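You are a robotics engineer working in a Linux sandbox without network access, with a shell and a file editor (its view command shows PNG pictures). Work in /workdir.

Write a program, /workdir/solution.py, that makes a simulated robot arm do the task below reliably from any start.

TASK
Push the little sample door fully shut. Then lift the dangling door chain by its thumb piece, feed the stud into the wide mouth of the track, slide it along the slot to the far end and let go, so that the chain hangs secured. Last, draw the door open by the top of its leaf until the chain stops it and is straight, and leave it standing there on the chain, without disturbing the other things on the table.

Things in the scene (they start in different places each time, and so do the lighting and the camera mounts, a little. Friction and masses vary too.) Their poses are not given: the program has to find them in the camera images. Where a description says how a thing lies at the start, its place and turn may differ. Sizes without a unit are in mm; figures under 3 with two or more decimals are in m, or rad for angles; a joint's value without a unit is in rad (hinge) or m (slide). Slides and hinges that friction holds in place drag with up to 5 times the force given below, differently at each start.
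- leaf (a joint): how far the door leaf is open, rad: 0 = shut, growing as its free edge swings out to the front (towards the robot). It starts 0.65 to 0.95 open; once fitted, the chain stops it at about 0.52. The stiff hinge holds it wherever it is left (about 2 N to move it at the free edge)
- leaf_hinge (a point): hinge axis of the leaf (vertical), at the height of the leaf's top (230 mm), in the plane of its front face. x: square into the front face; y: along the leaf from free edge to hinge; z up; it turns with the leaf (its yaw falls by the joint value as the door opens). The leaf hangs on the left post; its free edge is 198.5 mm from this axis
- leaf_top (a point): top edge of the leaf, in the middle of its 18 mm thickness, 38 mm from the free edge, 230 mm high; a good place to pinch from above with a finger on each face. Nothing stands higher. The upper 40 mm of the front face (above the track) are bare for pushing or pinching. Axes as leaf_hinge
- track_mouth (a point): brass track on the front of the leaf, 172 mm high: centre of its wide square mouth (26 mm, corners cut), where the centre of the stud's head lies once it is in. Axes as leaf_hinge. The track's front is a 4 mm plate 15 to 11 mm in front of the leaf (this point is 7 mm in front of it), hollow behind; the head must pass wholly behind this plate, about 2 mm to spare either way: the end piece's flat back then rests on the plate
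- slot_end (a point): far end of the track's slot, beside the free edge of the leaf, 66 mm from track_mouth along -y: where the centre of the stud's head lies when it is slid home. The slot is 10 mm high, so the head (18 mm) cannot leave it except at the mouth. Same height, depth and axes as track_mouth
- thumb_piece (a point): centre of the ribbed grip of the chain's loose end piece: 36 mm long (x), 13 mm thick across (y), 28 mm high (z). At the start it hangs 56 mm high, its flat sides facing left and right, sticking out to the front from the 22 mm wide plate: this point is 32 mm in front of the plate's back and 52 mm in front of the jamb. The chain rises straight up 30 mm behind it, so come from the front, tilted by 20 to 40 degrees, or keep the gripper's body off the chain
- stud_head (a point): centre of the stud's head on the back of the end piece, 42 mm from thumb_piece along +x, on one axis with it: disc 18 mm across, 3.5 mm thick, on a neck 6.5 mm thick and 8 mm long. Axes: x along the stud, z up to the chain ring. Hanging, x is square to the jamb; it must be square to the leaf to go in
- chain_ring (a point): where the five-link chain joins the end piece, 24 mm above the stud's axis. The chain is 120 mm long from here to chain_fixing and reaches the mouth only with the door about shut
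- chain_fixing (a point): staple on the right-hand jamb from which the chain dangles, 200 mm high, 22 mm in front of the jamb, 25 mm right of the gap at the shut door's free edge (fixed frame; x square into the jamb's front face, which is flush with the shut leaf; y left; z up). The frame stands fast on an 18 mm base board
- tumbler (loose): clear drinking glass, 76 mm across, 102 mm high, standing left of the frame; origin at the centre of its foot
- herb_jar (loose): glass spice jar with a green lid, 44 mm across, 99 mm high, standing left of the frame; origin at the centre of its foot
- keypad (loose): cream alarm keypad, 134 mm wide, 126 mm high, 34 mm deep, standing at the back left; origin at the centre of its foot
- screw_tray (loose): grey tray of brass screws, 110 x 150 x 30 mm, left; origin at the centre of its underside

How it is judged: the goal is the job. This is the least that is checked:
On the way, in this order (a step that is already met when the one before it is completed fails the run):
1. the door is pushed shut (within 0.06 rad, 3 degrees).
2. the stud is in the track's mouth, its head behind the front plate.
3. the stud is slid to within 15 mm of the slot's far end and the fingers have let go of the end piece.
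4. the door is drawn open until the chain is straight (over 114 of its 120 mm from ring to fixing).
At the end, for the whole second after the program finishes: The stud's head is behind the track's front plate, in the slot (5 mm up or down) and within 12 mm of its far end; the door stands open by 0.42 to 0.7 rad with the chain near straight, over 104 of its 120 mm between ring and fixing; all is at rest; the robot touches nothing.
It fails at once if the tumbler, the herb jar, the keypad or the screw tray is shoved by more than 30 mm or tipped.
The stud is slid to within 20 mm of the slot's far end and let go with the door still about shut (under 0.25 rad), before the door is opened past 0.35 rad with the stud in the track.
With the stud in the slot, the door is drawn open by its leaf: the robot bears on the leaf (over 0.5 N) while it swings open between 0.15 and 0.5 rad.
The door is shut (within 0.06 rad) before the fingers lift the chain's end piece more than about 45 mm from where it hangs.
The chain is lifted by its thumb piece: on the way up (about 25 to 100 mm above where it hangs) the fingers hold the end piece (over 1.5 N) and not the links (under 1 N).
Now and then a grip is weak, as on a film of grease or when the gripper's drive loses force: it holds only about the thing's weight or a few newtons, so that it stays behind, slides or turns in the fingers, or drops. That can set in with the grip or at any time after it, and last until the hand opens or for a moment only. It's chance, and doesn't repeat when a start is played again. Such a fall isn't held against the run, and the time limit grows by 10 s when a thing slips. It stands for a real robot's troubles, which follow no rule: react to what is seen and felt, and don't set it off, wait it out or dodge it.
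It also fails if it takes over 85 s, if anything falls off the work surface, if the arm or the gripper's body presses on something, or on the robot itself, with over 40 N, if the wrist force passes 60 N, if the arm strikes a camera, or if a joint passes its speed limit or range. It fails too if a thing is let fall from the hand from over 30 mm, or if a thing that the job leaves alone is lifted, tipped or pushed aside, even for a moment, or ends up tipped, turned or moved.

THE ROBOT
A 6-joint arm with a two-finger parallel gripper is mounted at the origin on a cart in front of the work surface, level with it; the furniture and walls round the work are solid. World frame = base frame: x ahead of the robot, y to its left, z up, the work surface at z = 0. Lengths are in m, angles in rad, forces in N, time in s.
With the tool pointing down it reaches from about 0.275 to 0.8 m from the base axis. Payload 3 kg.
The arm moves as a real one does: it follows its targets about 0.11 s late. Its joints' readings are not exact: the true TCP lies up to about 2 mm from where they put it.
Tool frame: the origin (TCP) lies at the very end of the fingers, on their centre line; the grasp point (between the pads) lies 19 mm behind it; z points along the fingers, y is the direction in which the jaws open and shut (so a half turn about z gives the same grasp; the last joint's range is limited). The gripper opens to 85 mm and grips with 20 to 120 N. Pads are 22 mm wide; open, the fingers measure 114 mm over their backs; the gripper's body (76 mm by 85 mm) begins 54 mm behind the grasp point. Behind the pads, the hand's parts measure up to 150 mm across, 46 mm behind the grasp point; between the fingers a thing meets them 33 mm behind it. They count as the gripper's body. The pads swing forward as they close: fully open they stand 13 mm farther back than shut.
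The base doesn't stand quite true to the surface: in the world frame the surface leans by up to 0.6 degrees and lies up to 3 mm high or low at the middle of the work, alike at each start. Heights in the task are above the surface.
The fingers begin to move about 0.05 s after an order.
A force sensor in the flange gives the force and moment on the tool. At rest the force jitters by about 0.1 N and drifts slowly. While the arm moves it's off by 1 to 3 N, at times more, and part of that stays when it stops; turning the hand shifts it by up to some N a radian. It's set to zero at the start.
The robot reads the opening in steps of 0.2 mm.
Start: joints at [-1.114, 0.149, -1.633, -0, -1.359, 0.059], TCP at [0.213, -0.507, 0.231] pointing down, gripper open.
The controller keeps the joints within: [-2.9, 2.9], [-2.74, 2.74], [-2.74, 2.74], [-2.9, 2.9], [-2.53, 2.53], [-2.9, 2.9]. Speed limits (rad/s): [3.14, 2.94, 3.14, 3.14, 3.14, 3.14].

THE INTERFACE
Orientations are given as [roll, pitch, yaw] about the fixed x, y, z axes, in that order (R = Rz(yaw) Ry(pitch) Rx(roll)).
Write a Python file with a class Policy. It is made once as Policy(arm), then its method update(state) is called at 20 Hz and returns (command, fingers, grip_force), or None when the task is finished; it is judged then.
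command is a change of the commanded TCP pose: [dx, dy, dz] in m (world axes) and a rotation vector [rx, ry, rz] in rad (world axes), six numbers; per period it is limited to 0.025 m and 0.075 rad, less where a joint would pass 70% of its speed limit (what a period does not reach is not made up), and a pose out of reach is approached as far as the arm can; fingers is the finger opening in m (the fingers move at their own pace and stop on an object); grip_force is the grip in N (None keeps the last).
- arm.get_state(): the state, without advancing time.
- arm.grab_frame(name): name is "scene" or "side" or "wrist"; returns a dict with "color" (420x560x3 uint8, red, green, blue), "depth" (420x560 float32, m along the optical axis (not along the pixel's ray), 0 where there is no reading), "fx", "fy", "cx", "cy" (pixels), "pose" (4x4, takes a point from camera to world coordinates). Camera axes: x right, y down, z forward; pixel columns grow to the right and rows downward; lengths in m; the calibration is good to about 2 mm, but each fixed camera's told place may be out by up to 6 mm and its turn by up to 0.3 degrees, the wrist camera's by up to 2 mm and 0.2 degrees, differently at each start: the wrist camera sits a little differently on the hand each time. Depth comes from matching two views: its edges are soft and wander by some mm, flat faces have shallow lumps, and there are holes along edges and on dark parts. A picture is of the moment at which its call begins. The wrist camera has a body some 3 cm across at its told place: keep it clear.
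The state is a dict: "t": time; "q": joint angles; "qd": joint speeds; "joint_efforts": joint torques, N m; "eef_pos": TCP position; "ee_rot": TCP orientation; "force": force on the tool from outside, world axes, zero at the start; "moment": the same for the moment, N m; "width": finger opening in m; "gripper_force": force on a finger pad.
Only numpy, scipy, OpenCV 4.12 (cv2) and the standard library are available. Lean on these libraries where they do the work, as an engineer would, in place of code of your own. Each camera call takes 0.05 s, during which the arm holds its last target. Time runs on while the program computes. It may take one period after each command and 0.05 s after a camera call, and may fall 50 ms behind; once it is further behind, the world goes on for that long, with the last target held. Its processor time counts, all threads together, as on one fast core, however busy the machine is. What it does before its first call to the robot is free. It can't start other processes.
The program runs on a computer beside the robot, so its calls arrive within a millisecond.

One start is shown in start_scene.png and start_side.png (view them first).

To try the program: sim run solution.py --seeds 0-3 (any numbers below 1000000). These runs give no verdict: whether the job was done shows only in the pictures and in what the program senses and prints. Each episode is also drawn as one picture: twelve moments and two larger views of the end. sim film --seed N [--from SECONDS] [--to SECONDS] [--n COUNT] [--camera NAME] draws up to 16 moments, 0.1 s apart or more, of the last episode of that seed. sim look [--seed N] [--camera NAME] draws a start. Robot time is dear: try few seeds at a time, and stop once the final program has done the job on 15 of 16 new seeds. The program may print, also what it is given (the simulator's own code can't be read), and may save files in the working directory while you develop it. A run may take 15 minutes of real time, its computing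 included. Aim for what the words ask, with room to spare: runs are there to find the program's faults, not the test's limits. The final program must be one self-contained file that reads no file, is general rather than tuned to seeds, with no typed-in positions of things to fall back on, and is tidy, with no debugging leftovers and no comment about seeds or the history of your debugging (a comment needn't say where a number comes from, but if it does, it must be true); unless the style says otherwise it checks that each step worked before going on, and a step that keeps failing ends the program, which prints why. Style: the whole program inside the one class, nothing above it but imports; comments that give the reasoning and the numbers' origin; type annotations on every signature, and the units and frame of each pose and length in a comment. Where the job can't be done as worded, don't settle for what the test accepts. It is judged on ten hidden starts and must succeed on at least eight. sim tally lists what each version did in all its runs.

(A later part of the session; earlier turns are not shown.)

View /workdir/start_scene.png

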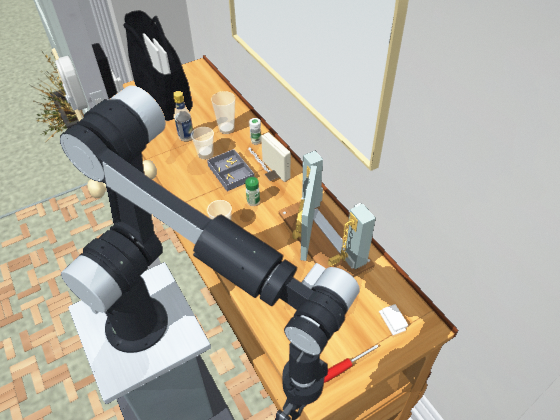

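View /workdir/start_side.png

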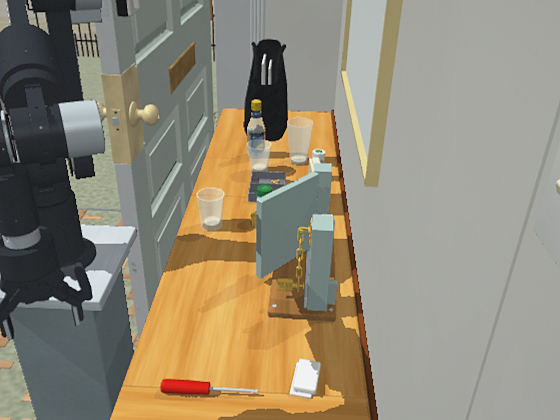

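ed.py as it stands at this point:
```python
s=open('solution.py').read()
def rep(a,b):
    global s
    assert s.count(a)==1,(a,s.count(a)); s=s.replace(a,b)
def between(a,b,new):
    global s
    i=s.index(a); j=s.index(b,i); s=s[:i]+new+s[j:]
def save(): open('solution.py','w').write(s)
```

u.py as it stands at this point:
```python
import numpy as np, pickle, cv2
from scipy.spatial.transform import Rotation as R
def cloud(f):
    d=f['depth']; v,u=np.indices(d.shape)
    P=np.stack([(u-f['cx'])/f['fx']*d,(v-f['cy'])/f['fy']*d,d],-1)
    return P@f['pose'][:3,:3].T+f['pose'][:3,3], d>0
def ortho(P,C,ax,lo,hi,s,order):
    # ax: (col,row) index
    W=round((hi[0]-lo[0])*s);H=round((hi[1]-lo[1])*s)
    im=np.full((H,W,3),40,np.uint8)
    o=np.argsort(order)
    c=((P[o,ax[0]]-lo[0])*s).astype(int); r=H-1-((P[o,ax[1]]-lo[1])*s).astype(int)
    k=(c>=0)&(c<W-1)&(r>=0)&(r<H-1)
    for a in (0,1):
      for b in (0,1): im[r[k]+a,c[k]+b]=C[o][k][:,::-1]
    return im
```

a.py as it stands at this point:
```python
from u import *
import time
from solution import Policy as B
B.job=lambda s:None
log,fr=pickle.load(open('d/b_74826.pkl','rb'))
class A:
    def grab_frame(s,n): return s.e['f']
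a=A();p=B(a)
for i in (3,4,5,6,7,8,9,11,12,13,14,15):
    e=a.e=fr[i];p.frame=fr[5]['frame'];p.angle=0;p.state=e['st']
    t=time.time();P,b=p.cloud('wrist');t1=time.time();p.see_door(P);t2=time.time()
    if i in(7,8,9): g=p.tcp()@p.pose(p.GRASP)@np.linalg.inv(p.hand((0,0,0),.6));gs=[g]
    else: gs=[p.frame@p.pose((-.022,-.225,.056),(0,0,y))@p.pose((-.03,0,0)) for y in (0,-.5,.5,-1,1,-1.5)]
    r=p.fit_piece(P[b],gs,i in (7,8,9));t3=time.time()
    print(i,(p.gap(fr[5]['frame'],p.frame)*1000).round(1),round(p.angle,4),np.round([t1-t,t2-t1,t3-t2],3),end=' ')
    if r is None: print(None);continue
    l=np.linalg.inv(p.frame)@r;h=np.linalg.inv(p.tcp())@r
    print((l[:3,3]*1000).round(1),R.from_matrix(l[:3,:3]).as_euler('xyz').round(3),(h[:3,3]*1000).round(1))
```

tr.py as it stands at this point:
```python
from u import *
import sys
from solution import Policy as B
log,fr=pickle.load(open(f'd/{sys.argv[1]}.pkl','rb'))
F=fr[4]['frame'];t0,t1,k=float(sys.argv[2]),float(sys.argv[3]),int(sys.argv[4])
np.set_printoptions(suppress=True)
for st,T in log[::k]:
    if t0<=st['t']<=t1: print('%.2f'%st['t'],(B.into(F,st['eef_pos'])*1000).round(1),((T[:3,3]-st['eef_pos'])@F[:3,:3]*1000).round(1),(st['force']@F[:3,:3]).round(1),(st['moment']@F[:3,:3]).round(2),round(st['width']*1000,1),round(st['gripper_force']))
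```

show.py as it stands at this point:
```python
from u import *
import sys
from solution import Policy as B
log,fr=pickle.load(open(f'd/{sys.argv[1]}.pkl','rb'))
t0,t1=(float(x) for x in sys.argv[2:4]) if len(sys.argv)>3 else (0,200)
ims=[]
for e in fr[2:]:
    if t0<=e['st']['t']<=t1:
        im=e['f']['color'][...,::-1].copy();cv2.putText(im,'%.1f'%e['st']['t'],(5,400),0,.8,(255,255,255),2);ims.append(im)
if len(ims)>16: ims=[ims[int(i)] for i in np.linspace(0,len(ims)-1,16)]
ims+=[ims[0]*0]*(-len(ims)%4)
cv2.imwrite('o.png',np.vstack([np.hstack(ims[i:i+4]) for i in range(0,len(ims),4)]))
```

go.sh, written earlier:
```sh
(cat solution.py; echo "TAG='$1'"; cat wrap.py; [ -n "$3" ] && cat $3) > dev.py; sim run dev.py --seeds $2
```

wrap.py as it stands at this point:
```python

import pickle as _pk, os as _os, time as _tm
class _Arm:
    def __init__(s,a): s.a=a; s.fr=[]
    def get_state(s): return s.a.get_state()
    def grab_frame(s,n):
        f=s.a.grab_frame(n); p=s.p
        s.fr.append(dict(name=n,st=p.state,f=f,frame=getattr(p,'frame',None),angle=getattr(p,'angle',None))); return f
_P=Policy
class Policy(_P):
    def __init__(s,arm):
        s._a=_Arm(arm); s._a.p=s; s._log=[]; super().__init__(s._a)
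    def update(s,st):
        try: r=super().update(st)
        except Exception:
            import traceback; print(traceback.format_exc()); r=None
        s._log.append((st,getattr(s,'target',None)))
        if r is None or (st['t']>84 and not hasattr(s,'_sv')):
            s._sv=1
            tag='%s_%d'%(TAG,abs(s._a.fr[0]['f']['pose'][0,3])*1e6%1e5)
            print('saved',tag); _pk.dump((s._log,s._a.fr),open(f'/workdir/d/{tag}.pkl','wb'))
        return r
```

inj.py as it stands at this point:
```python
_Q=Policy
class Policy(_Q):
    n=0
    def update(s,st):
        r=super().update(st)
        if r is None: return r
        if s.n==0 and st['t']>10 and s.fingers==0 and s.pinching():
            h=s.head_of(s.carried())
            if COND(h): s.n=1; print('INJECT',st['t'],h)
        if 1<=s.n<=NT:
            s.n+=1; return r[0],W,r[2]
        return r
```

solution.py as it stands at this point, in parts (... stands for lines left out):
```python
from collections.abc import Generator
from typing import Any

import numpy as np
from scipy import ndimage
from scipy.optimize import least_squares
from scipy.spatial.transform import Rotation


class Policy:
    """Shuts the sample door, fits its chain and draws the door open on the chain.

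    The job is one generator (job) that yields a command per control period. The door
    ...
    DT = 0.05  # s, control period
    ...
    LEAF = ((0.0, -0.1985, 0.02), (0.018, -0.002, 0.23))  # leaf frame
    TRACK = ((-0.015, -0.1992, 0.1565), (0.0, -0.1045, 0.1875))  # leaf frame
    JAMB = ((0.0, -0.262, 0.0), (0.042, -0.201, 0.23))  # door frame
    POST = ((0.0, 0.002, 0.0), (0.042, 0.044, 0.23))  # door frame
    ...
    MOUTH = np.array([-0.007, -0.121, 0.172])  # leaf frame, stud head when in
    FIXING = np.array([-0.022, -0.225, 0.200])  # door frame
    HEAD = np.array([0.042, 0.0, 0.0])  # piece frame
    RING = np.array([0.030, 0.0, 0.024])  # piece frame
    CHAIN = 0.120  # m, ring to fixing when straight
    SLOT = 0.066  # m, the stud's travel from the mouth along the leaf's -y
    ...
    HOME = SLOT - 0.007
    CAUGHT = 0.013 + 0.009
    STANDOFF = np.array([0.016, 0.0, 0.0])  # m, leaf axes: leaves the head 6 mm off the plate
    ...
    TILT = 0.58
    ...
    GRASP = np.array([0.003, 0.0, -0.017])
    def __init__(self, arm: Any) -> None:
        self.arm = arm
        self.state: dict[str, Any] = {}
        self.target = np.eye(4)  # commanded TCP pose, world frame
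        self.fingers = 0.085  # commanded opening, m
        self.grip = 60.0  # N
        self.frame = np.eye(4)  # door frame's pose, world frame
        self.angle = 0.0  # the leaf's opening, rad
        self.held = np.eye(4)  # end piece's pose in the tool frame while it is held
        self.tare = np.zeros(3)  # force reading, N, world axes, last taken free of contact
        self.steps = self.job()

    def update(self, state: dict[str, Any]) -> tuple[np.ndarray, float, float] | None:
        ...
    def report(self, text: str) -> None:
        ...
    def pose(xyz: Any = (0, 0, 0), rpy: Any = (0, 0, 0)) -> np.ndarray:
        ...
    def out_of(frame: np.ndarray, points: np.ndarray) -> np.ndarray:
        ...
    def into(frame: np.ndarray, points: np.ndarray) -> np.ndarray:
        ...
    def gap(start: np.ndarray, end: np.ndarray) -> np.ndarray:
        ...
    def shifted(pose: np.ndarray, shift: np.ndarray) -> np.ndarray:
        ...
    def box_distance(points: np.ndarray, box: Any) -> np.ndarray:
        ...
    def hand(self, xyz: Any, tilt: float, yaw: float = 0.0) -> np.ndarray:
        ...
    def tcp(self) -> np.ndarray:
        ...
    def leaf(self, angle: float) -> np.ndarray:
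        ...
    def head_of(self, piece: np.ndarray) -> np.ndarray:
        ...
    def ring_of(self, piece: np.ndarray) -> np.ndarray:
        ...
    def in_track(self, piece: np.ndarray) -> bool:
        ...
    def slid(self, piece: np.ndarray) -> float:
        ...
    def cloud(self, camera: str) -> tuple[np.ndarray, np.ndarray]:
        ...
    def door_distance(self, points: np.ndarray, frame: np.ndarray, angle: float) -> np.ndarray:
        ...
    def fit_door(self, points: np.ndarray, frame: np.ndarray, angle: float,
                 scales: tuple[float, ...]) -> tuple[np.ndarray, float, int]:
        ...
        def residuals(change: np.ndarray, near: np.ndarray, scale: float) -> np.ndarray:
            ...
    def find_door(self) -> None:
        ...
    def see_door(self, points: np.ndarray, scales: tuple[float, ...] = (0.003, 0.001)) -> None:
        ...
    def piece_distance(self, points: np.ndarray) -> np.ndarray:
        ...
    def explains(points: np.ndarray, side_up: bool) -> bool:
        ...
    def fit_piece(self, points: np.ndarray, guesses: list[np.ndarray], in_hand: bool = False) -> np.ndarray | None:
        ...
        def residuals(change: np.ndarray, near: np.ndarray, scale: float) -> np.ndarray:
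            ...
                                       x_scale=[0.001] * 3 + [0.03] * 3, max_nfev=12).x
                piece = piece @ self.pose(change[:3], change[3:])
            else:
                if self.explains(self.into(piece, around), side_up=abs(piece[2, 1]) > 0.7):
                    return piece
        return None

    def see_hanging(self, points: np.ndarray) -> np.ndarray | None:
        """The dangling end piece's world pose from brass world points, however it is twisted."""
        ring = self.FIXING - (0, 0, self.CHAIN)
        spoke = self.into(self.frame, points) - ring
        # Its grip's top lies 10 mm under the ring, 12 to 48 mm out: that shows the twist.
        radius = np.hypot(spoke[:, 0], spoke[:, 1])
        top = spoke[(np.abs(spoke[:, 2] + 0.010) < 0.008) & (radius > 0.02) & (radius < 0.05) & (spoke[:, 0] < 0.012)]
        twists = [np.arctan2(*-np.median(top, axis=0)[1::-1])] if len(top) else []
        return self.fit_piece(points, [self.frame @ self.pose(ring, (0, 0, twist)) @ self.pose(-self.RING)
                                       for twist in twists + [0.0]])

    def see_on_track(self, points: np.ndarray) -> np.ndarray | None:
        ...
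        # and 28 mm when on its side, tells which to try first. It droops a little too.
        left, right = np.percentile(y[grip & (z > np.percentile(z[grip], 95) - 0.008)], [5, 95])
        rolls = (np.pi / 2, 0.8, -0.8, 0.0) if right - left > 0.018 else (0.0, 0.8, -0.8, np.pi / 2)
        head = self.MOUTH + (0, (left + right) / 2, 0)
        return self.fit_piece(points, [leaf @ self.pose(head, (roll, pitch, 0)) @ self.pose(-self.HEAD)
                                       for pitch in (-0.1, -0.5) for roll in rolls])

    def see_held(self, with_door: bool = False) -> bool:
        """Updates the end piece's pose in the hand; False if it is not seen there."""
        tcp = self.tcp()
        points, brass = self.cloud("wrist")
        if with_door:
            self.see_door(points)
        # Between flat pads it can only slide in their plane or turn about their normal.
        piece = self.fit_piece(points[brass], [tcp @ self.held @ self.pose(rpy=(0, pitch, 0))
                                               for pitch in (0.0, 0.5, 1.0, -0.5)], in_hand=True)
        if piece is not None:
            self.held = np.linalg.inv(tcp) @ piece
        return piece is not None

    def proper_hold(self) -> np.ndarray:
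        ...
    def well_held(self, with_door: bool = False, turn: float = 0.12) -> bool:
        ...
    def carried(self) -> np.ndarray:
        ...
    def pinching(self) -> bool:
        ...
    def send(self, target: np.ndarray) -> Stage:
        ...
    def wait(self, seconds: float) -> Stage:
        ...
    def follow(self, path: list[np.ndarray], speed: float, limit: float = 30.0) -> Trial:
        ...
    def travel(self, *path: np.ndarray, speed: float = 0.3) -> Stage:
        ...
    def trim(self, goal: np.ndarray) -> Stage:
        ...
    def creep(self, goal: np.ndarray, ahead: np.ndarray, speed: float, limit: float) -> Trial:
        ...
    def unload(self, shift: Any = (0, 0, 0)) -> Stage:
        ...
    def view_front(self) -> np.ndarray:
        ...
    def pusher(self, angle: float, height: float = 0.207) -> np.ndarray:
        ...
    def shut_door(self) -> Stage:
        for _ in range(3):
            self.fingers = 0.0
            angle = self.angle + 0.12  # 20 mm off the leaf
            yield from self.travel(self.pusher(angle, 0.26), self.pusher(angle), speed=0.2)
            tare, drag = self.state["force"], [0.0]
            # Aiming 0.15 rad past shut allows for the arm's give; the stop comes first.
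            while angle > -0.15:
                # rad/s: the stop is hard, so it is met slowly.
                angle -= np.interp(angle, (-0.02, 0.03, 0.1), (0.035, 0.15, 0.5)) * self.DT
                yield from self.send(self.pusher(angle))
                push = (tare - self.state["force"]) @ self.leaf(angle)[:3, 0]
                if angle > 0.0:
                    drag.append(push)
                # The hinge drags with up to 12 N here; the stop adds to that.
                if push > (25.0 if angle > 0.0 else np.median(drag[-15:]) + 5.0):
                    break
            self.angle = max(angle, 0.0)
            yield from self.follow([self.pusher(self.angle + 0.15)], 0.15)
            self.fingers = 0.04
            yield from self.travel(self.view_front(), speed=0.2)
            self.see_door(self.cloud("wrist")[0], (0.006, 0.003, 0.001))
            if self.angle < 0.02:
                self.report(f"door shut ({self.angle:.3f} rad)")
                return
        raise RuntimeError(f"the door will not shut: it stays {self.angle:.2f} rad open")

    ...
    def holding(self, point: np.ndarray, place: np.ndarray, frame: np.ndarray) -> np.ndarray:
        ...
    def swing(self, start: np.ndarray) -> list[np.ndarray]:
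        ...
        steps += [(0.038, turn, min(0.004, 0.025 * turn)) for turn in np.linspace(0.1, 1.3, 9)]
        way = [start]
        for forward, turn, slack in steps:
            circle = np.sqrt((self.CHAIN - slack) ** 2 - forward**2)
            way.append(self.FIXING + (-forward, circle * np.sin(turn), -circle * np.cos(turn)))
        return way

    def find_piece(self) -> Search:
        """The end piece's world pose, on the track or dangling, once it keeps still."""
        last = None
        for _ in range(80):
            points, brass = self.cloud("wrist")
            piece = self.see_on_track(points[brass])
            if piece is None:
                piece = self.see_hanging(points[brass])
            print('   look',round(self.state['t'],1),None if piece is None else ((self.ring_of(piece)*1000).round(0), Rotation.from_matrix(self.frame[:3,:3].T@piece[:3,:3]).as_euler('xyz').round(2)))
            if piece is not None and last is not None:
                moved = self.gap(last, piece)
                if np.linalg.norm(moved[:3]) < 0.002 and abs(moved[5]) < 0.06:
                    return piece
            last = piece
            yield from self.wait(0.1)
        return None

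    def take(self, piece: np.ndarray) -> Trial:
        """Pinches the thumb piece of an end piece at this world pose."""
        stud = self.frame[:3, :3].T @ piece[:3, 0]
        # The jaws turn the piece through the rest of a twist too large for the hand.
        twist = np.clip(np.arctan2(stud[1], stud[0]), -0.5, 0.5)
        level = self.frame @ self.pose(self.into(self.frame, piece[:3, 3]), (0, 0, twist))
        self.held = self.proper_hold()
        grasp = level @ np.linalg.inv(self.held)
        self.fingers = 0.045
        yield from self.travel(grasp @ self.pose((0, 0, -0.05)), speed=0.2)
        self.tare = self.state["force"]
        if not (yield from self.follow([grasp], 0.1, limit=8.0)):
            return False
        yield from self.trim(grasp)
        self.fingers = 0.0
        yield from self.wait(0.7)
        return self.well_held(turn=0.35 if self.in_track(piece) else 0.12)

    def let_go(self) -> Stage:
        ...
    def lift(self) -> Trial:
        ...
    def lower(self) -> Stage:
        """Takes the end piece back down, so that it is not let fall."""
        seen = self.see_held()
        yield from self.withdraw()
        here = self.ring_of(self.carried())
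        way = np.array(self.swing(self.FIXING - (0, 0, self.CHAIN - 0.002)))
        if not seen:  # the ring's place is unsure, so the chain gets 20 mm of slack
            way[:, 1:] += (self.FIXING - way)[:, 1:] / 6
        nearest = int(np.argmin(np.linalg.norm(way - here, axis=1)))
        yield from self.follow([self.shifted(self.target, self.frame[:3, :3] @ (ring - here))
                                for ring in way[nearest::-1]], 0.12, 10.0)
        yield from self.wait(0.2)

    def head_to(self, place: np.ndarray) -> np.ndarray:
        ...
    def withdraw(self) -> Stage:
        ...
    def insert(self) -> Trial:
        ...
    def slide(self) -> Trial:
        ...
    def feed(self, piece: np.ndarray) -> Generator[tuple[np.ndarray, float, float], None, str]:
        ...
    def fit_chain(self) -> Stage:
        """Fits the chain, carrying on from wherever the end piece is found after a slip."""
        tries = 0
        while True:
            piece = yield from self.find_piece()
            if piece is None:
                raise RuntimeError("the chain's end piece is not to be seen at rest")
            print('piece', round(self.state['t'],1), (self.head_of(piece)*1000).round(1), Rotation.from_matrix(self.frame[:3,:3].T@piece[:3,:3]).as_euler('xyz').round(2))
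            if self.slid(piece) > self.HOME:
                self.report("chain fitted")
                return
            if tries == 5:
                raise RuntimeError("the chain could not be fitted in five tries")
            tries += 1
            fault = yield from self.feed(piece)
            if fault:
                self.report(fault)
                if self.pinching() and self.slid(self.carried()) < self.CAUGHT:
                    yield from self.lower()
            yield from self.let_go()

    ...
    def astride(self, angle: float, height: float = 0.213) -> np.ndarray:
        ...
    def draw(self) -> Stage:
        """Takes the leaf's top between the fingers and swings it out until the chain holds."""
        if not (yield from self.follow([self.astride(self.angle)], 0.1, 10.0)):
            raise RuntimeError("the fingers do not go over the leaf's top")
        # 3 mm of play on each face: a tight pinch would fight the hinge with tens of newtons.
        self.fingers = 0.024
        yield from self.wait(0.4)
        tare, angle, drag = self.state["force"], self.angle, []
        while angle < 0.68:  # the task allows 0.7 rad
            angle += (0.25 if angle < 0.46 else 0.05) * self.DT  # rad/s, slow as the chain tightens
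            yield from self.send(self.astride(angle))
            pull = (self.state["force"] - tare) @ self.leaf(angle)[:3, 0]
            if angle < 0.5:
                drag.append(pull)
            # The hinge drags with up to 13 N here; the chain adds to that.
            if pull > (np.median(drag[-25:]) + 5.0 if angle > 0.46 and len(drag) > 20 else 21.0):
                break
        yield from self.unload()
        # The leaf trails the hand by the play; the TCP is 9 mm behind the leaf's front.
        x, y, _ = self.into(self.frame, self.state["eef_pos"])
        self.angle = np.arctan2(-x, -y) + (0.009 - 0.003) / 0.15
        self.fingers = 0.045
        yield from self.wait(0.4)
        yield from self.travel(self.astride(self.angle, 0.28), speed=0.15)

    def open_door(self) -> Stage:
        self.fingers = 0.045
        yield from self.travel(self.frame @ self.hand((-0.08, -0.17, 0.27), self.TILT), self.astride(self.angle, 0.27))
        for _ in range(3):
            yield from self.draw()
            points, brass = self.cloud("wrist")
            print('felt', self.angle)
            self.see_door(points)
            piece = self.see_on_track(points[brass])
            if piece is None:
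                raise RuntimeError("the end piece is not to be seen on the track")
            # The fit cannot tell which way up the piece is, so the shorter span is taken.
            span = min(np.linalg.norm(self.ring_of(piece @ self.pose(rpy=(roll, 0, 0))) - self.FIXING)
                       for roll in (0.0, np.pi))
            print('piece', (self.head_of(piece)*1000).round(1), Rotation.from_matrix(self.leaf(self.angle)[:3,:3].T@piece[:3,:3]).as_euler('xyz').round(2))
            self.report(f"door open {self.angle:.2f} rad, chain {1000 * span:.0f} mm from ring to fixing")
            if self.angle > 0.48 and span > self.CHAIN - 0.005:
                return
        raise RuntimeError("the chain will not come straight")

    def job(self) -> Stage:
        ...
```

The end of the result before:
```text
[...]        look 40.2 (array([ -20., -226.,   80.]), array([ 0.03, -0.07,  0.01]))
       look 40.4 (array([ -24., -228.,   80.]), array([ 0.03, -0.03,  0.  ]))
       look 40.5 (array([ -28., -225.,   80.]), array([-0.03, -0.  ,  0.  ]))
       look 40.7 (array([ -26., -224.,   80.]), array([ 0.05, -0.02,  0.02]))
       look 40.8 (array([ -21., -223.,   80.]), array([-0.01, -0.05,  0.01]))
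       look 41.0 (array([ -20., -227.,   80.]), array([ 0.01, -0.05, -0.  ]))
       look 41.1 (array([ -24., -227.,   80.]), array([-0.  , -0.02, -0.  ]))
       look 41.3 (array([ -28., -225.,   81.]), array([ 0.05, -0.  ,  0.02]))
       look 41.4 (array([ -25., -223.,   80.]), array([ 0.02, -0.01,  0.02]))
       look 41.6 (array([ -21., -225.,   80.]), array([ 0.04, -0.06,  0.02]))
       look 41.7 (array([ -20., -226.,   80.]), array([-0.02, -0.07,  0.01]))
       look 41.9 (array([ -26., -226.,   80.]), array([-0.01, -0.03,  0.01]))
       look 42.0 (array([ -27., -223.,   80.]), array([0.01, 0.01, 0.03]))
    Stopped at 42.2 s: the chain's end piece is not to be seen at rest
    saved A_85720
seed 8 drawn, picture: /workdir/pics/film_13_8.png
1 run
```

```bash
cd /workdir; python3 - <<'E'
from ed import *
between("    def see_hanging(","    def see_held",'''    def see_free(self, points: np.ndarray) -> np.ndarray | None:
        """The end piece's world pose from brass world points, dangling or on the track."""
        leaf = self.leaf(self.angle)
        local = self.into(leaf, points)
        # Within the chain's reach only the grip stands over 35 mm in front of the leaf.
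        local = local[self.box_distance(local, ((-0.085, -0.29, 0.04), (-0.035, -0.09, 0.22))) < 0]
        if len(local) < 30:
            return None
        # Stray points from depth edges lie thinly; the densest place is on the grip.
        densest = local[np.argmax(KDTree(local).query_ball_point(local, 0.006, return_length=True))]
        grip = local[np.linalg.norm(local - densest, axis=1) < 0.03]
        top = np.percentile(grip[:, 2], 90)
        face = grip[grip[:, 2] > top - 0.008]
        right, left = np.percentile(face[:, 1], [5, 95])
        middle = np.array([np.percentile(face[:, 0], 3) + 0.017, (right + left) / 2, top])
        # In the slot the piece droops and turns freely about its stud. Its upper face,
        # 13 mm wide when upright and 28 mm when on its side, tells which to try first.
        rolls = (np.pi / 2, 0.8, -0.8, 0.0) if left - right > 0.02 else (0.0, 0.8, -0.8, np.pi / 2)
        return self.fit_piece(points, [
            leaf @ self.pose(middle - (0, 0, 0.0065 + 0.0075 * np.cos(roll)), (roll, pitch, 0))
            for pitch in (-0.1, -0.5) for roll in rolls])

''')
rep("from scipy.spatial.transform","from scipy.spatial import KDTree\nfrom scipy.spatial.transform")
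rep("piece = self.see_on_track(points[brass])\n            if piece is None:\n                raise","piece = self.see_free(points[brass])\n            if piece is None:\n                raise")
between("    def find_piece(","    def take(",'''    def find_piece(self) -> Search:
        """The free end piece's world pose; if it swings, the middle of its swing."""
        # A dropped piece swings on for tens of seconds, so it is caught, not waited for.
        # Six looks span its 0.75 s period; the open jaws take in a swing of 22 mm each way.
        seen, give_up = [], self.state["t"] + 12.0
        while self.state["t"] < give_up:
            points, brass = self.cloud("wrist")
            piece = self.see_free(points[brass])
            print('   look',round(self.state['t'],1),None if piece is None else ((self.ring_of(piece)*1000).round(0), Rotation.from_matrix(self.frame[:3,:3].T@piece[:3,:3]).as_euler('xyz').round(2)))
            if piece is not None:
                seen.append(piece)
            if len(seen) >= 6:
                places = self.into(self.frame, np.array(seen[-6:])[:, :3, 3])
                studs = np.array(seen[-6:])[:, :3, 0]
                if np.all(np.ptp(places, axis=0) < (0.018, 0.044, 0.012)) and np.ptp(studs, axis=0).max() < 0.4:
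                    middle = self.out_of(self.frame, (places.min(axis=0) + places.max(axis=0)) / 2)
                    typical = seen[-6:][np.argmin(np.linalg.norm(studs - studs.mean(axis=0), axis=1))]
                    return self.shifted(typical, middle - typical[:3, 3])
            yield from self.wait(0.05)
        return None

''')
rep("""        self.fingers = 0.045
        yield from self.travel(grasp @""","""        # Wide for a piece that may swing; narrow on the track, beside the staple.
        self.fingers = 0.04 if self.in_track(piece) else 0.075
        yield from self.travel(grasp @""")
rep("""        self.fingers = 0.0
        yield from self.wait(0.7)
        return self.well_held""","""        # Closing gently lets the pads take the swing out of it before they grip.
        for opening in np.linspace(self.fingers, 0.016, 14):
            self.fingers = opening
            yield from self.wait(self.DT)
        self.fingers = 0.0
        yield from self.wait(0.4)
        return self.well_held""")
rep("self.CHAIN - 0.002)))","self.CHAIN - 0.001)))")
rep("is not to be seen at rest","is not to be seen, or will not calm down")
rep("if not (yield from self.follow([grasp], 0.1, limit=8.0)):","if not (yield from self.follow([grasp], 0.1, limit=10.0)):")
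save()
w=open('wrap.py').read()
w=w.replace("        s.fr.append(dict(","        if len(s.fr)<5 or (len(s.fr)<45 and p.state['t']-s.fr[-1]['st']['t']>0.6): s.fr.append(dict(").replace("))); return f",")))\n        return f")
open('wrap.py','w').write(w)
E
rm d/A_85720.pkl
cat > a.py <<'E'
from u import *
import time,glob
from solution import Policy as B
B.job=lambda s:None
class A:
    def grab_frame(s,n): return s.e['f']
a=A();p=B(a)
for n in glob.glob('d/[bce]_*.pkl'):
  log,fr=pickle.load(open(n,'rb'));print(n)
  for e in fr[4:]:
    if e['name']!='wrist' or e['st']['width']<.02: continue
    a.e=e;p.frame=e['frame'];p.angle=e['angle'];p.state=e['st']
    P,b=p.cloud('wrist')
    if p.angle>.3:p.see_door(P)
    t=time.time();r=p.see_free(P[b]);t=time.time()-t
    print(round(e['st']['t'],1),round(t,3),None if r is None else ((p.head_of(r)*1000).round(1),R.from_matrix(p.leaf(p.angle)[:3,:3].T@r[:3,:3]).as_euler('xyz').round(2)))
E
python3 a.py; sh go.sh A 8 iA.py | grep -v "   look.*array"
```

```text
d/e_60095.pkl
8.2 0.059 (array([ -11.5, -223. ,   57. ]), array([ 0.01, -0.04,  0.  ]))
8.5 0.051 (array([ -11.6, -222.9,   56.5]), array([ 0.03, -0.03,  0.01]))
24.2 0.06 (array([  -9.1, -185.8,  171.8]), array([-0.64, -0.18,  0.  ]))
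24.3 0.056 (array([  -9. , -185.5,  172.6]), array([-0.36, -0.2 ,  0.  ]))
35.1 0.051 (array([  -7.1, -186. ,  170.7]), array([ 1.72, -0.01,  0.2 ]))
d/e_56829.pkl
8.3 0.048 (array([ -11.1, -222.9,   56.6]), array([ 0.01, -0.03, -0.02]))
8.7 0.048 (array([ -11.5, -223.3,   57.3]), array([ 0.03, -0.04, -0.01]))
15.1 0.046 (array([ -12.3, -222.6,   56.4]), array([-0.04, -0.01,  0.02]))
15.2 0.047 (array([ -14.7, -223.7,   56. ]), array([-0.09,  0.01, -0.  ]))
15.4 0.045 (array([ -10.5, -222.6,   56.6]), array([ 0.01, -0.03, -0.01]))
15.6 0.048 (array([  -9.1, -222.2,   57.1]), array([ 0.01, -0.06, -0.01]))
31.3 0.054 (array([  -9.2, -185.8,  172.6]), array([-0.27, -0.2 , -0.  ]))
31.4 0.053 (array([  -9.2, -186. ,  172.7]), array([-0.24, -0.2 , -0.01]))
42.3 0.054 (array([  -7.2, -186.7,  170.7]), array([ 1.55, -0.01,  0.2 ]))
d/e_85732.pkl
8.5 0.049 (array([ -11.5, -224.4,   55.7]), array([-0.02, -0.03,  0.01]))
8.9 0.055 (array([ -11.1, -225.1,   55.9]), array([ 0.  , -0.03,  0.  ]))
24.1 0.072 (array([  -8.5, -186.1,  171.5]), array([ 0.8 , -0.19, -0.01]))
24.3 0.075 (array([  -8.6, -186. ,  171.6]), array([ 1.68, -0.21, -0.02]))
24.4 0.069 (array([  -8.7, -185.3,  171.7]), array([-0.84, -0.19, -0.  ]))
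24.6 0.066 (array([  -8.8, -184.9,  171.7]), array([-0.46, -0.19,  0.01]))
24.7 0.067 (array([  -8.8, -185. ,  172.4]), array([-0.4, -0.2,  0. ]))
35.8 0.058 (array([  -8. , -187.5,  169.8]), array([1.68, 0.01, 0.16]))
d/b_74826.pkl
10.5 0.057 (array([ -10.5, -224.5,   58. ]), array([ 0.01, -0.05,  0.01]))
12.1 0.06 (array([ -10.8, -225.4,   54.9]), array([-0.11, -0.04, -0.01]))
13.8 0.111 (array([ -61.5, -262.8,   63.7]), array([0.5 , 0.9 , 0.52]))
19.3 0.054 (array([  -8. , -290.1,   74.5]), array([-0.46, -0.24, -0.34]))
19.9 0.049 (array([ -11.8, -276. ,   69.3]), array([-0.4 , -0.3 , -0.55]))
20.4 0.314 None
21.0 0.053 (array([ -23.2, -224.5,   57.4]), array([-0.04,  0.06, -0.58]))
21.5 0.052 (array([ -17.6, -207.9,   58.5]), array([0.16, 0.01, 0.18]))
d/c_79887.pkl
8.0 0.049 (array([ -11.2, -224.6,   56.2]), array([ 0.01, -0.03,  0.01]))
8.4 0.05 (array([ -11. , -224.6,   56.6]), array([-0.02, -0.04,  0.  ]))
22.8 0.056 (array([  -8.7, -185.6,  172.6]), array([-0.26, -0.2 , -0.  ]))
22.9 0.056 (array([  -8.6, -185.6,  172.9]), array([-0.25, -0.21, -0.  ]))
34.3 0.05 (array([  -8.3, -186.2,  171. ]), array([ 1.47, -0.02,  0.19]))
d/e_63845.pkl
8.7 0.058 (array([ -11.4, -223.5,   57.2]), array([-0.02, -0.04,  0.01]))
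9.0 0.057 (array([ -10.9, -223.3,   56.1]), array([-0.03, -0.02,  0.02]))
24.4 0.066 (array([  -9.1, -185.8,  172.8]), array([-0.32, -0.2 , -0.01]))
24.5 0.061 (array([  -9.1, -186. ,  172.7]), array([-0.3 , -0.2 , -0.01]))
35.7 0.052 (array([  -8.3, -185.8,  170.7]), array([ 1.6 , -0.01,  0.19]))
seed 8: ran (58.17 s, 0.62 s of it while the program computed)
  peaks (forces smoothed over 0.04 s; joint_speed as a share of its limit): {'wrist_N': 19.16, 'joint_speed': 0.55}
  printed:
      3.2 s  door found, 0.68 rad open
      8.6 s  door shut (-0.002 rad)
    piece 9.2 [ -11.6 -224.8   56.3] [ 0.02 -0.03  0.01]
       12.7 held [-0.4  0.5 -0.2  0.1 15.2 -0.4] 63
       13.4 held [-0.3  0.7 -0.1  0.4 15.7 -2.4] 63
       14.5 held [-0.4  0.5 -0.2  0.6 11.6 -1.8] 63
       15.5 held [-0.6  0.8 -0.4  3.7 12.3 -1. ] 63
    INJECT 16.0167 [-0.03526379 -0.1206307   0.16202884]
     16.6 s  the end piece slipped or the stud missed the mouth
    piece 23.1 [ -11.  -220.7   57.8] [ 0.19 -0.03 -0.02]
     26.6 s  no good hold on the thumb piece
    piece 29.3 [ -11.6 -224.8   57.2] [ 0.01 -0.04  0.04]
       32.8 held [ 1.2  1.1  1.2  1.5 24.5 -0.4] 62
       33.6 held [ 1.4  1.1  1.3  0.5 30.5  3.1] 63
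       34.6 held [ 1.2  0.8  1.2  0.9 25.5  2.7] 62
       35.7 held [ 1.4  1.1  1.3  3.2 34.5  3.8] 62
       36.7 held [ 0.7  0.9  0.9  2.4 18.2  6.8] 62
       39.5 held [ 0.4  0.3  0.7 -1.5 20.5 10.4] 63
    insert [-0.1  0.5 -0.3] [-5.4 -1.1  0.8] [-0.04 -0.3  -2.3   0.2  -0.6  -0.36]
    slide True [  0.  -66.2   0.1] [-3.6  8.3  2.2]
    piece 45.8 [  -8.7 -185.6  172.3] [-0.34 -0.19  0.02]
     45.8 s  chain fitted
    felt 0.5545048686447795
    piece [  -7.7 -185.   171.1] [ 1.64 -0.01  0.23]
     56.6 s  door open 0.57 rad, chain 121 mm from ring to fixing
    saved A_85720
seed 8 drawn, picture: /workdir/pics/film_14_8.png
1 run
```

```bash
cd /workdir; python3 tr.py A_85720 24.6 27.6 2; python3 show.py A_85720 16 34; sim film --seed 8 --from 24.8 --to 27.4 --n 16 --camera wrist
```

```text
24.62 [ -60.1 -222.4   62.6] [  8.1   2.6 -12.1] [4.6 0.5 0.7] [ 0.01  0.33 -0.05] 75.0 0
24.72 [ -55.  -221.4   54.5] [ 6.8  1.5 -9.9] [4.2 0.3 0.6] [ 0.03  0.35 -0.04] 75.0 0
24.82 [ -50.5 -220.7   47.6] [ 4.5  0.8 -6.4] [ 4.2 -0.2  1.8] [ 0.03  0.35 -0.04] 75.0 0
24.92 [ -47.4 -220.2   42.8] [ 2.2  0.4 -2.5] [4.3 0.  0.6] [ 0.02  0.34 -0.05] 75.0 0
25.02 [ -45.9 -220.    40.7] [ 1.   0.2 -0.6] [5.1 0.7 1.1] [ 0.01  0.34 -0.05] 75.0 0
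25.12 [ -45.1 -219.9   40.5] [ 0.1  0.2 -0.3] [3.7 0.1 0.9] [ 0.01  0.33 -0.03] 75.0 0
25.22 [ -45.  -219.9   40.6] [-0.5  0.2 -0.4] [3.9 0.  1.1] [ 0.    0.34 -0.05] 75.0 0
25.32 [ -45.  -219.9   40.6] [-0.6  0.2 -0.4] [3.9 0.1 1.4] [ 0.01  0.34 -0.05] 75.0 0
25.42 [ -45.  -219.9   40.6] [-0.6  0.2 -0.4] [3.7 0.  1.3] [ 0.02  0.34 -0.05] 75.0 0
25.52 [ -45.  -219.9   40.6] [-0.6  0.2 -0.4] [ 3.8 -0.1  1.2] [ 0.02  0.33 -0.04] 75.0 0
25.62 [ -45.  -219.9   40.7] [-0.6  0.2 -0.4] [ 3.7 -0.1  1.2] [ 0.02  0.35 -0.04] 70.9 0
25.72 [ -45.  -219.9   40.6] [-0.6  0.2 -0.4] [4.  0.  1.2] [ 0.02  0.36 -0.05] 61.8 0
25.82 [ -45.  -219.9   40.6] [-0.6  0.2 -0.4] [4.  0.1 0.9] [ 0.02  0.34 -0.03] 52.6 0
25.92 [ -45.  -219.9   40.6] [-0.6  0.2 -0.4] [4.  0.1 1.1] [ 0.03  0.35 -0.04] 43.5 0
26.02 [ -45.  -219.9   40.6] [-0.6  0.2 -0.4] [3.5 0.1 1.4] [ 0.02  0.35 -0.04] 34.6 0
26.12 [ -45.  -219.9   40.6] [-0.6  0.2 -0.3] [3.3 0.3 1.1] [ 0.03  0.37 -0.03] 25.5 0
26.22 [ -45.1 -219.9   40.5] [-0.5  0.2 -0.2] [-7.3 -1.3  1.5] [-0.21  1.96 -0.5 ] 17.7 50
26.32 [ -45.5 -219.8   40.2] [-0.1  0.   0.1] [-14.3  -1.8   1.8] [-0.24  2.95 -0.7 ] 16.9 53
26.42 [ -45.5 -219.8   40.2] [-0.1  0.   0.1] [-14.4  -1.3   1.9] [-0.2   3.01 -0.65] 16.7 53
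26.52 [ -45.5 -219.7   40.2] [-0.1  0.   0.1] [-14.4  -1.4   1.9] [-0.2   3.   -0.66] 16.7 53
26.62 [ -45.5 -219.7   40.2] [-0.1  0.   0.1] [-14.3  -1.5   1.8] [-0.19  2.99 -0.67] 16.7 53
26.72 [ -45.2 -219.8   40.4] [-0.4  0.1 -0.1] [4.4 0.4 1.8] [ 0.01  0.31 -0.05] 30.1 0
26.82 [ -45.2 -219.8   40.4] [-0.4  0.1 -0.1] [3.8 0.5 1.1] [ 0.02  0.36 -0.05] 35.0 0
26.92 [ -45.2 -219.8   40.4] [-0.4  0.1 -0.1] [3.6 0.7 1.2] [ 0.03  0.35 -0.04] 35.0 0
27.02 [ -45.1 -219.9   40.6] [-0.5  0.1 -0.4] [3.7 0.4 1.1] [ 0.03  0.36 -0.05] 35.0 0
27.12 [ -44.9 -220.    41.3] [-1.8  0.3  0.7] [4.  0.  0.8] [ 0.02  0.34 -0.05] 35.0 0
27.22 [ -44.3 -220.3   42.7] [-5.3  0.7  3.8] [ 4.3 -0.3  0.2] [ 0.    0.33 -0.05] 35.0 0
27.32 [ -45.2 -219.4   46. ] [-9.1 -0.1  7.5] [ 4.6  0.6 -0.2] [ 0.02  0.33 -0.05] 35.0 0
27.42 [ -50.1 -218.1   50.9] [-10.1  -1.3  11.7] [5.  0.2 0.3] [ 0.02  0.33 -0.03] 35.0 0
27.52 [ -55.9 -218.3   58.8] [-11.2  -1.   14.4] [ 4.8 -0.1  0.6] [ 0.01  0.34 -0.05] 35.0 0
picture: /workdir/pics/part_1_8.png
```

View /workdir/pics/part_1_8.png

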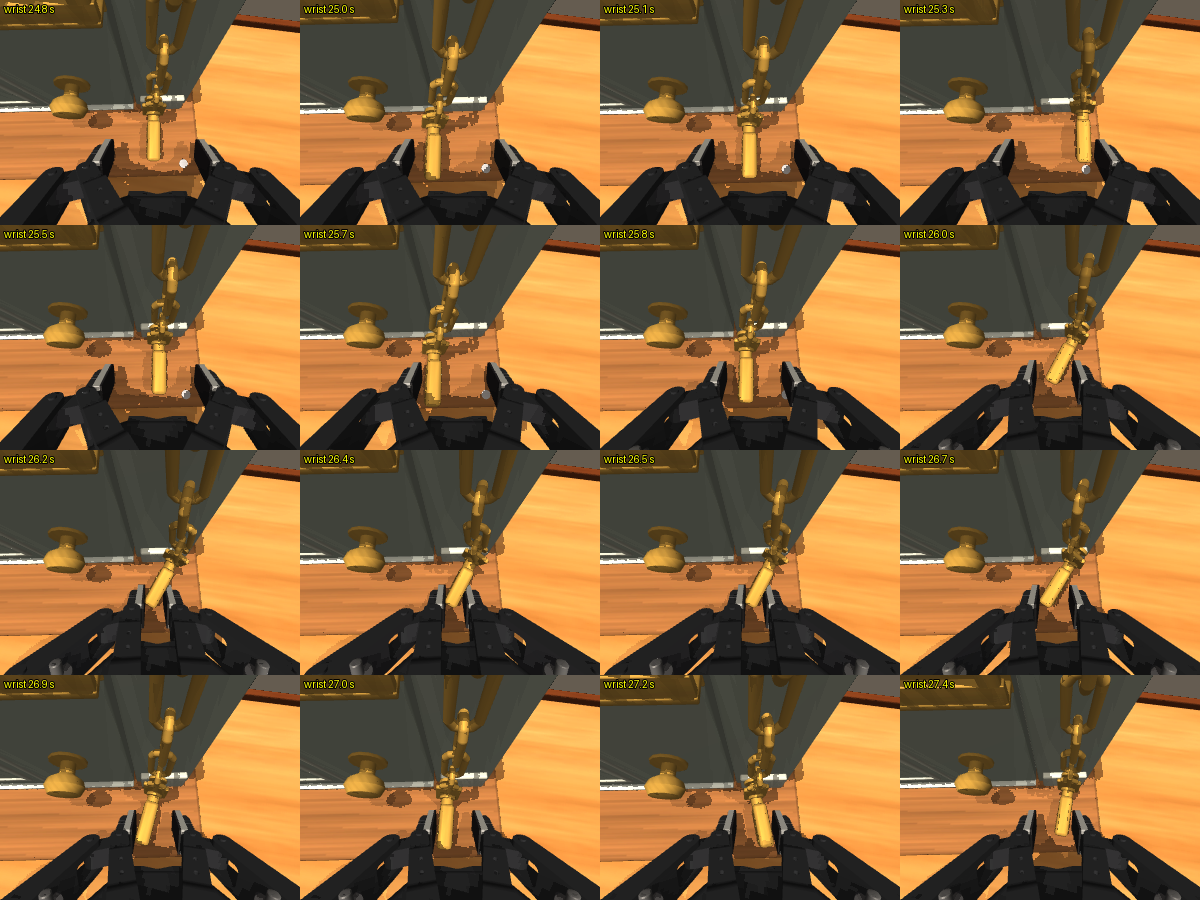

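```bash
cd /workdir; python3 - <<'E'
from ed import *
rep("""        # Closing gently lets the pads take the swing out of it before they grip.
        for opening in np.linspace(self.fingers, 0.016, 14):
""","""        # A swinging piece twists when a pad meets it, and would be gripped askew. Closing
        # slowly over the last millimetres lets it rattle to rest between the pads first.
        for opening in np.r_[np.linspace(self.fingers, 0.028, 8), np.linspace(0.027, 0.016, 22)]:
""")
save()
E
sed -i 's/        if 1<=s.n<=NT:/        if s.n and s.fingers>0.02: s.n=9999\n        if 1<=s.n<=NT:/' inj.py
(echo "COND=lambda h:h[2]>0.16 and h[0]>-0.009;NT=400;W=0.022"; cat inj.py) > iB.py
(echo "COND=lambda h:h[2]>0.16 and h[0]>-0.009 and h[1]<-0.148;NT=400;W=0.045"; cat inj.py) > iC.py
(echo "COND=lambda h:h[2]>0.10;NT=400;W=0.0128"; cat inj.py) > iD.py
for x in "B 9" "C 10" "D 11"; do set -- $x; sh go.sh $1 $2 i$1.py | grep -v "   look.*array"; done
```

```text
seed 9: ran (63.03 s, 1.38 s of it while the program computed)
  peaks (forces smoothed over 0.04 s; joint_speed as a share of its limit): {'wrist_N': 10.62, 'joint_speed': 0.52}
  printed:
      2.8 s  door found, 0.65 rad open
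      7.6 s  door shut (-0.002 rad)
    piece 8.2 [ -11.  -225.7   56. ] [ 0.   -0.03 -0.  ]
       12.6 held [-1.5  2.2  0.2 -2.  16.1  1.4] 63
       13.3 held [-1.6  2.3  0.   0.2 18.8 -0.9] 62
       14.4 held [-1.6  2.3  0.1  2.5 16.  -2.8] 62
       15.4 held [-1.5  2.4  0.   4.1 17.7 -4.5] 62
       16.5 held [-1.9  2.5 -0.2  2.8 16.3 -4.3] 62
    INJECT 18.5 [-0.00890793 -0.12003438  0.17208147]
     19.7 s  the end piece slipped or the stud missed the mouth
       look 22.2 None
       look 22.3 None
    piece 33.3 [ -11.8 -221.7   58.3] [ 0.11 -0.01 -0.03]
       37.6 held [-2.7  2.4  2.4  2.5 29.2 -0.3] 62
       38.4 held [-2.8  2.5  2.4  3.8 30.7 -1.4] 62
       39.4 held [-2.9  2.6  2.3  4.9 35.9 -0.7] 62
       40.5 held [-2.8  2.3  2.3  6.  27.6  0.3] 62
       41.5 held [-2.9  2.4  2.4  5.3 36.8  0.5] 62
       44.4 held [-2.7  2.3  2.5  6.4 32.2 -0.8] 63
    insert [ 0.9  0.2 -0.6] [-4.5 -1.  -0.1] [-0.29 -0.29 -2.26  0.36 -0.71 -0.68]
    slide True [  0.7 -66.1  -0.5] [-3.   7.7  1.5]
    piece 50.9 [  -9.1 -186.1  172.6] [-0.33 -0.21  0.01]
     50.9 s  chain fitted
    felt 0.5598476936160891
    piece [  -8.5 -185.3  170.5] [ 1.65 -0.    0.2 ]
     61.5 s  door open 0.56 rad, chain 121 mm from ring to fixing
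    saved B_75962
seed 9 drawn, picture: /workdir/pics/film_15_9.png
1 run
seed 10: ran (46.51 s, 0.96 s of it while the program computed)
  peaks (forces smoothed over 0.04 s; joint_speed as a share of its limit): {'wrist_N': 12.76, 'joint_speed': 0.57}
  printed:
      2.8 s  door found, 0.84 rad open
      8.6 s  door shut (-0.003 rad)
    piece 9.3 [ -11.8 -224.7   56.3] [ 0.03 -0.03  0.02]
       13.7 held [-1.2  0.6  0.4 -0.7  8.9  0.8] 63
       14.4 held [-1.2  0.1  0.4 -0.6 13.3  1.8] 63
       15.4 held [-1.2  0.5  0.3 -0.3 15.4  4.7] 63
       16.5 held [-1.7  0.   0.1 -0.7 15.3  5.8] 63
       17.6 held [-1.2  0.2  0.4 -0.6 17.9  6.3] 63
       20.5 held [-1.4 -0.1  0.2 -1.9  7.4  8.7] 63
    insert [ 0.6  0.1 -0.7] [-4.9 -0.2  1.6] [-0.29 -0.13 -2.15  0.27 -0.59 -0.47]
    INJECT 22.725 [-0.00653723 -0.14888631  0.17254557]
    slide True [ -2.  -54.1  -0.4] [0.5 1.1 1.7]
     24.9 s  the stud did not reach the slot's end
    piece 27.2 [  -9.1 -176.   172.5] [-0.15 -0.18  0.  ]
       31.1 held [-1.000e-01  4.000e-01 -2.000e-01  2.100e+00  1.585e+02  9.000e-01] 62
    slide True [ -1.8 -66.4  -0.3] [-1.5  8.7  7.3]
    piece 34.4 [  -9.  -185.8  172.6] [ 0.07 -0.19  0.02]
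     34.4 s  chain fitted
    felt 0.5473552454196984
    piece [  -7.8 -185.5  170.4] [ 1.77 -0.02  0.26]
     45.0 s  door open 0.56 rad, chain 119 mm from ring to fixing
    saved C_71770
seed 10 drawn, picture: /workdir/pics/film_16_10.png
1 run
seed 11: ran (62.31 s, 0.76 s of it while the program computed)
  peaks (forces smoothed over 0.04 s; joint_speed as a share of its limit): {'wrist_N': 14.78, 'joint_speed': 0.61}
  printed:
      2.5 s  door found, 0.94 rad open
      8.4 s  door shut (-0.003 rad)
    piece 9.0 [ -11.7 -226.6   55.6] [ 0.02 -0.02 -0.02]
       13.3 held [-0.4  1.7 -0.4 -0.9 16.5  1.9] 63
       14.1 held [-0.3  1.9 -0.4  0.4 18.8  2.1] 63
       15.1 held [-2.000e-01  2.000e+00  1.300e+00  1.000e-01 -1.519e+02  2.700e+00] 65
     15.1 s  the end piece slipped or snagged on the way up
    piece 19.9 [ -11.7 -226.    56.1] [ 0.04 -0.03 -0.01]
       24.2 held [-2.1  1.6 -0.9 -0.5 -2.8  0.7] 63
       24.9 held [-2.1  1.8 -1.   0.6 -2.8 -2.1] 63
       26.0 held [-2.2  2.  -1.1 -0.1 -4.4 -1.9] 63
    INJECT 26.3917 [-0.0480335  -0.1468527   0.10210999]
       27.0 held [  -4.     2.1    5.4   -1.4 -480.     1.6] 1
     27.0 s  the end piece slipped or snagged on the way up
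    piece 32.4 [ -11.3 -225.8   56.2] [ 0.01 -0.03 -0.  ]
       36.7 held [-1.8  1.9 -0.6  2.1  9.2  0.7] 63
       37.5 held [-1.9  2.1 -0.6  1.9  5.2  1.5] 63
       38.5 held [-1.8  1.9 -0.5  2.6  5.7  1. ] 63
       39.6 held [-1.8  1.9 -0.6  1.7  4.3  3.8] 63
       40.6 held [-1.9  1.7 -0.6 -0.6 -2.6  7.4] 63
       43.6 held [-2.7  1.7 -1.1 -1.3 -2.6  8.2] 63
    insert [-0.3 -0.1 -0.4] [-5.1 -0.6  0.5] [-0.53 -0.15 -2.17  0.4  -0.62 -0.69]
    slide True [  0.7 -66.    0. ] [-2.   8.6  1.5]
    piece 50.0 [  -8.2 -185.7  171.9] [-0.37 -0.19  0.01]
     50.0 s  chain fitted
    felt 0.5577859433894412
    piece [  -7.7 -186.1  170.2] [1.6 0.  0.2]
     60.8 s  door open 0.57 rad, chain 122 mm from ring to fixing
    saved D_62444
seed 11 drawn, picture: /workdir/pics/film_17_11.png
1 run
```

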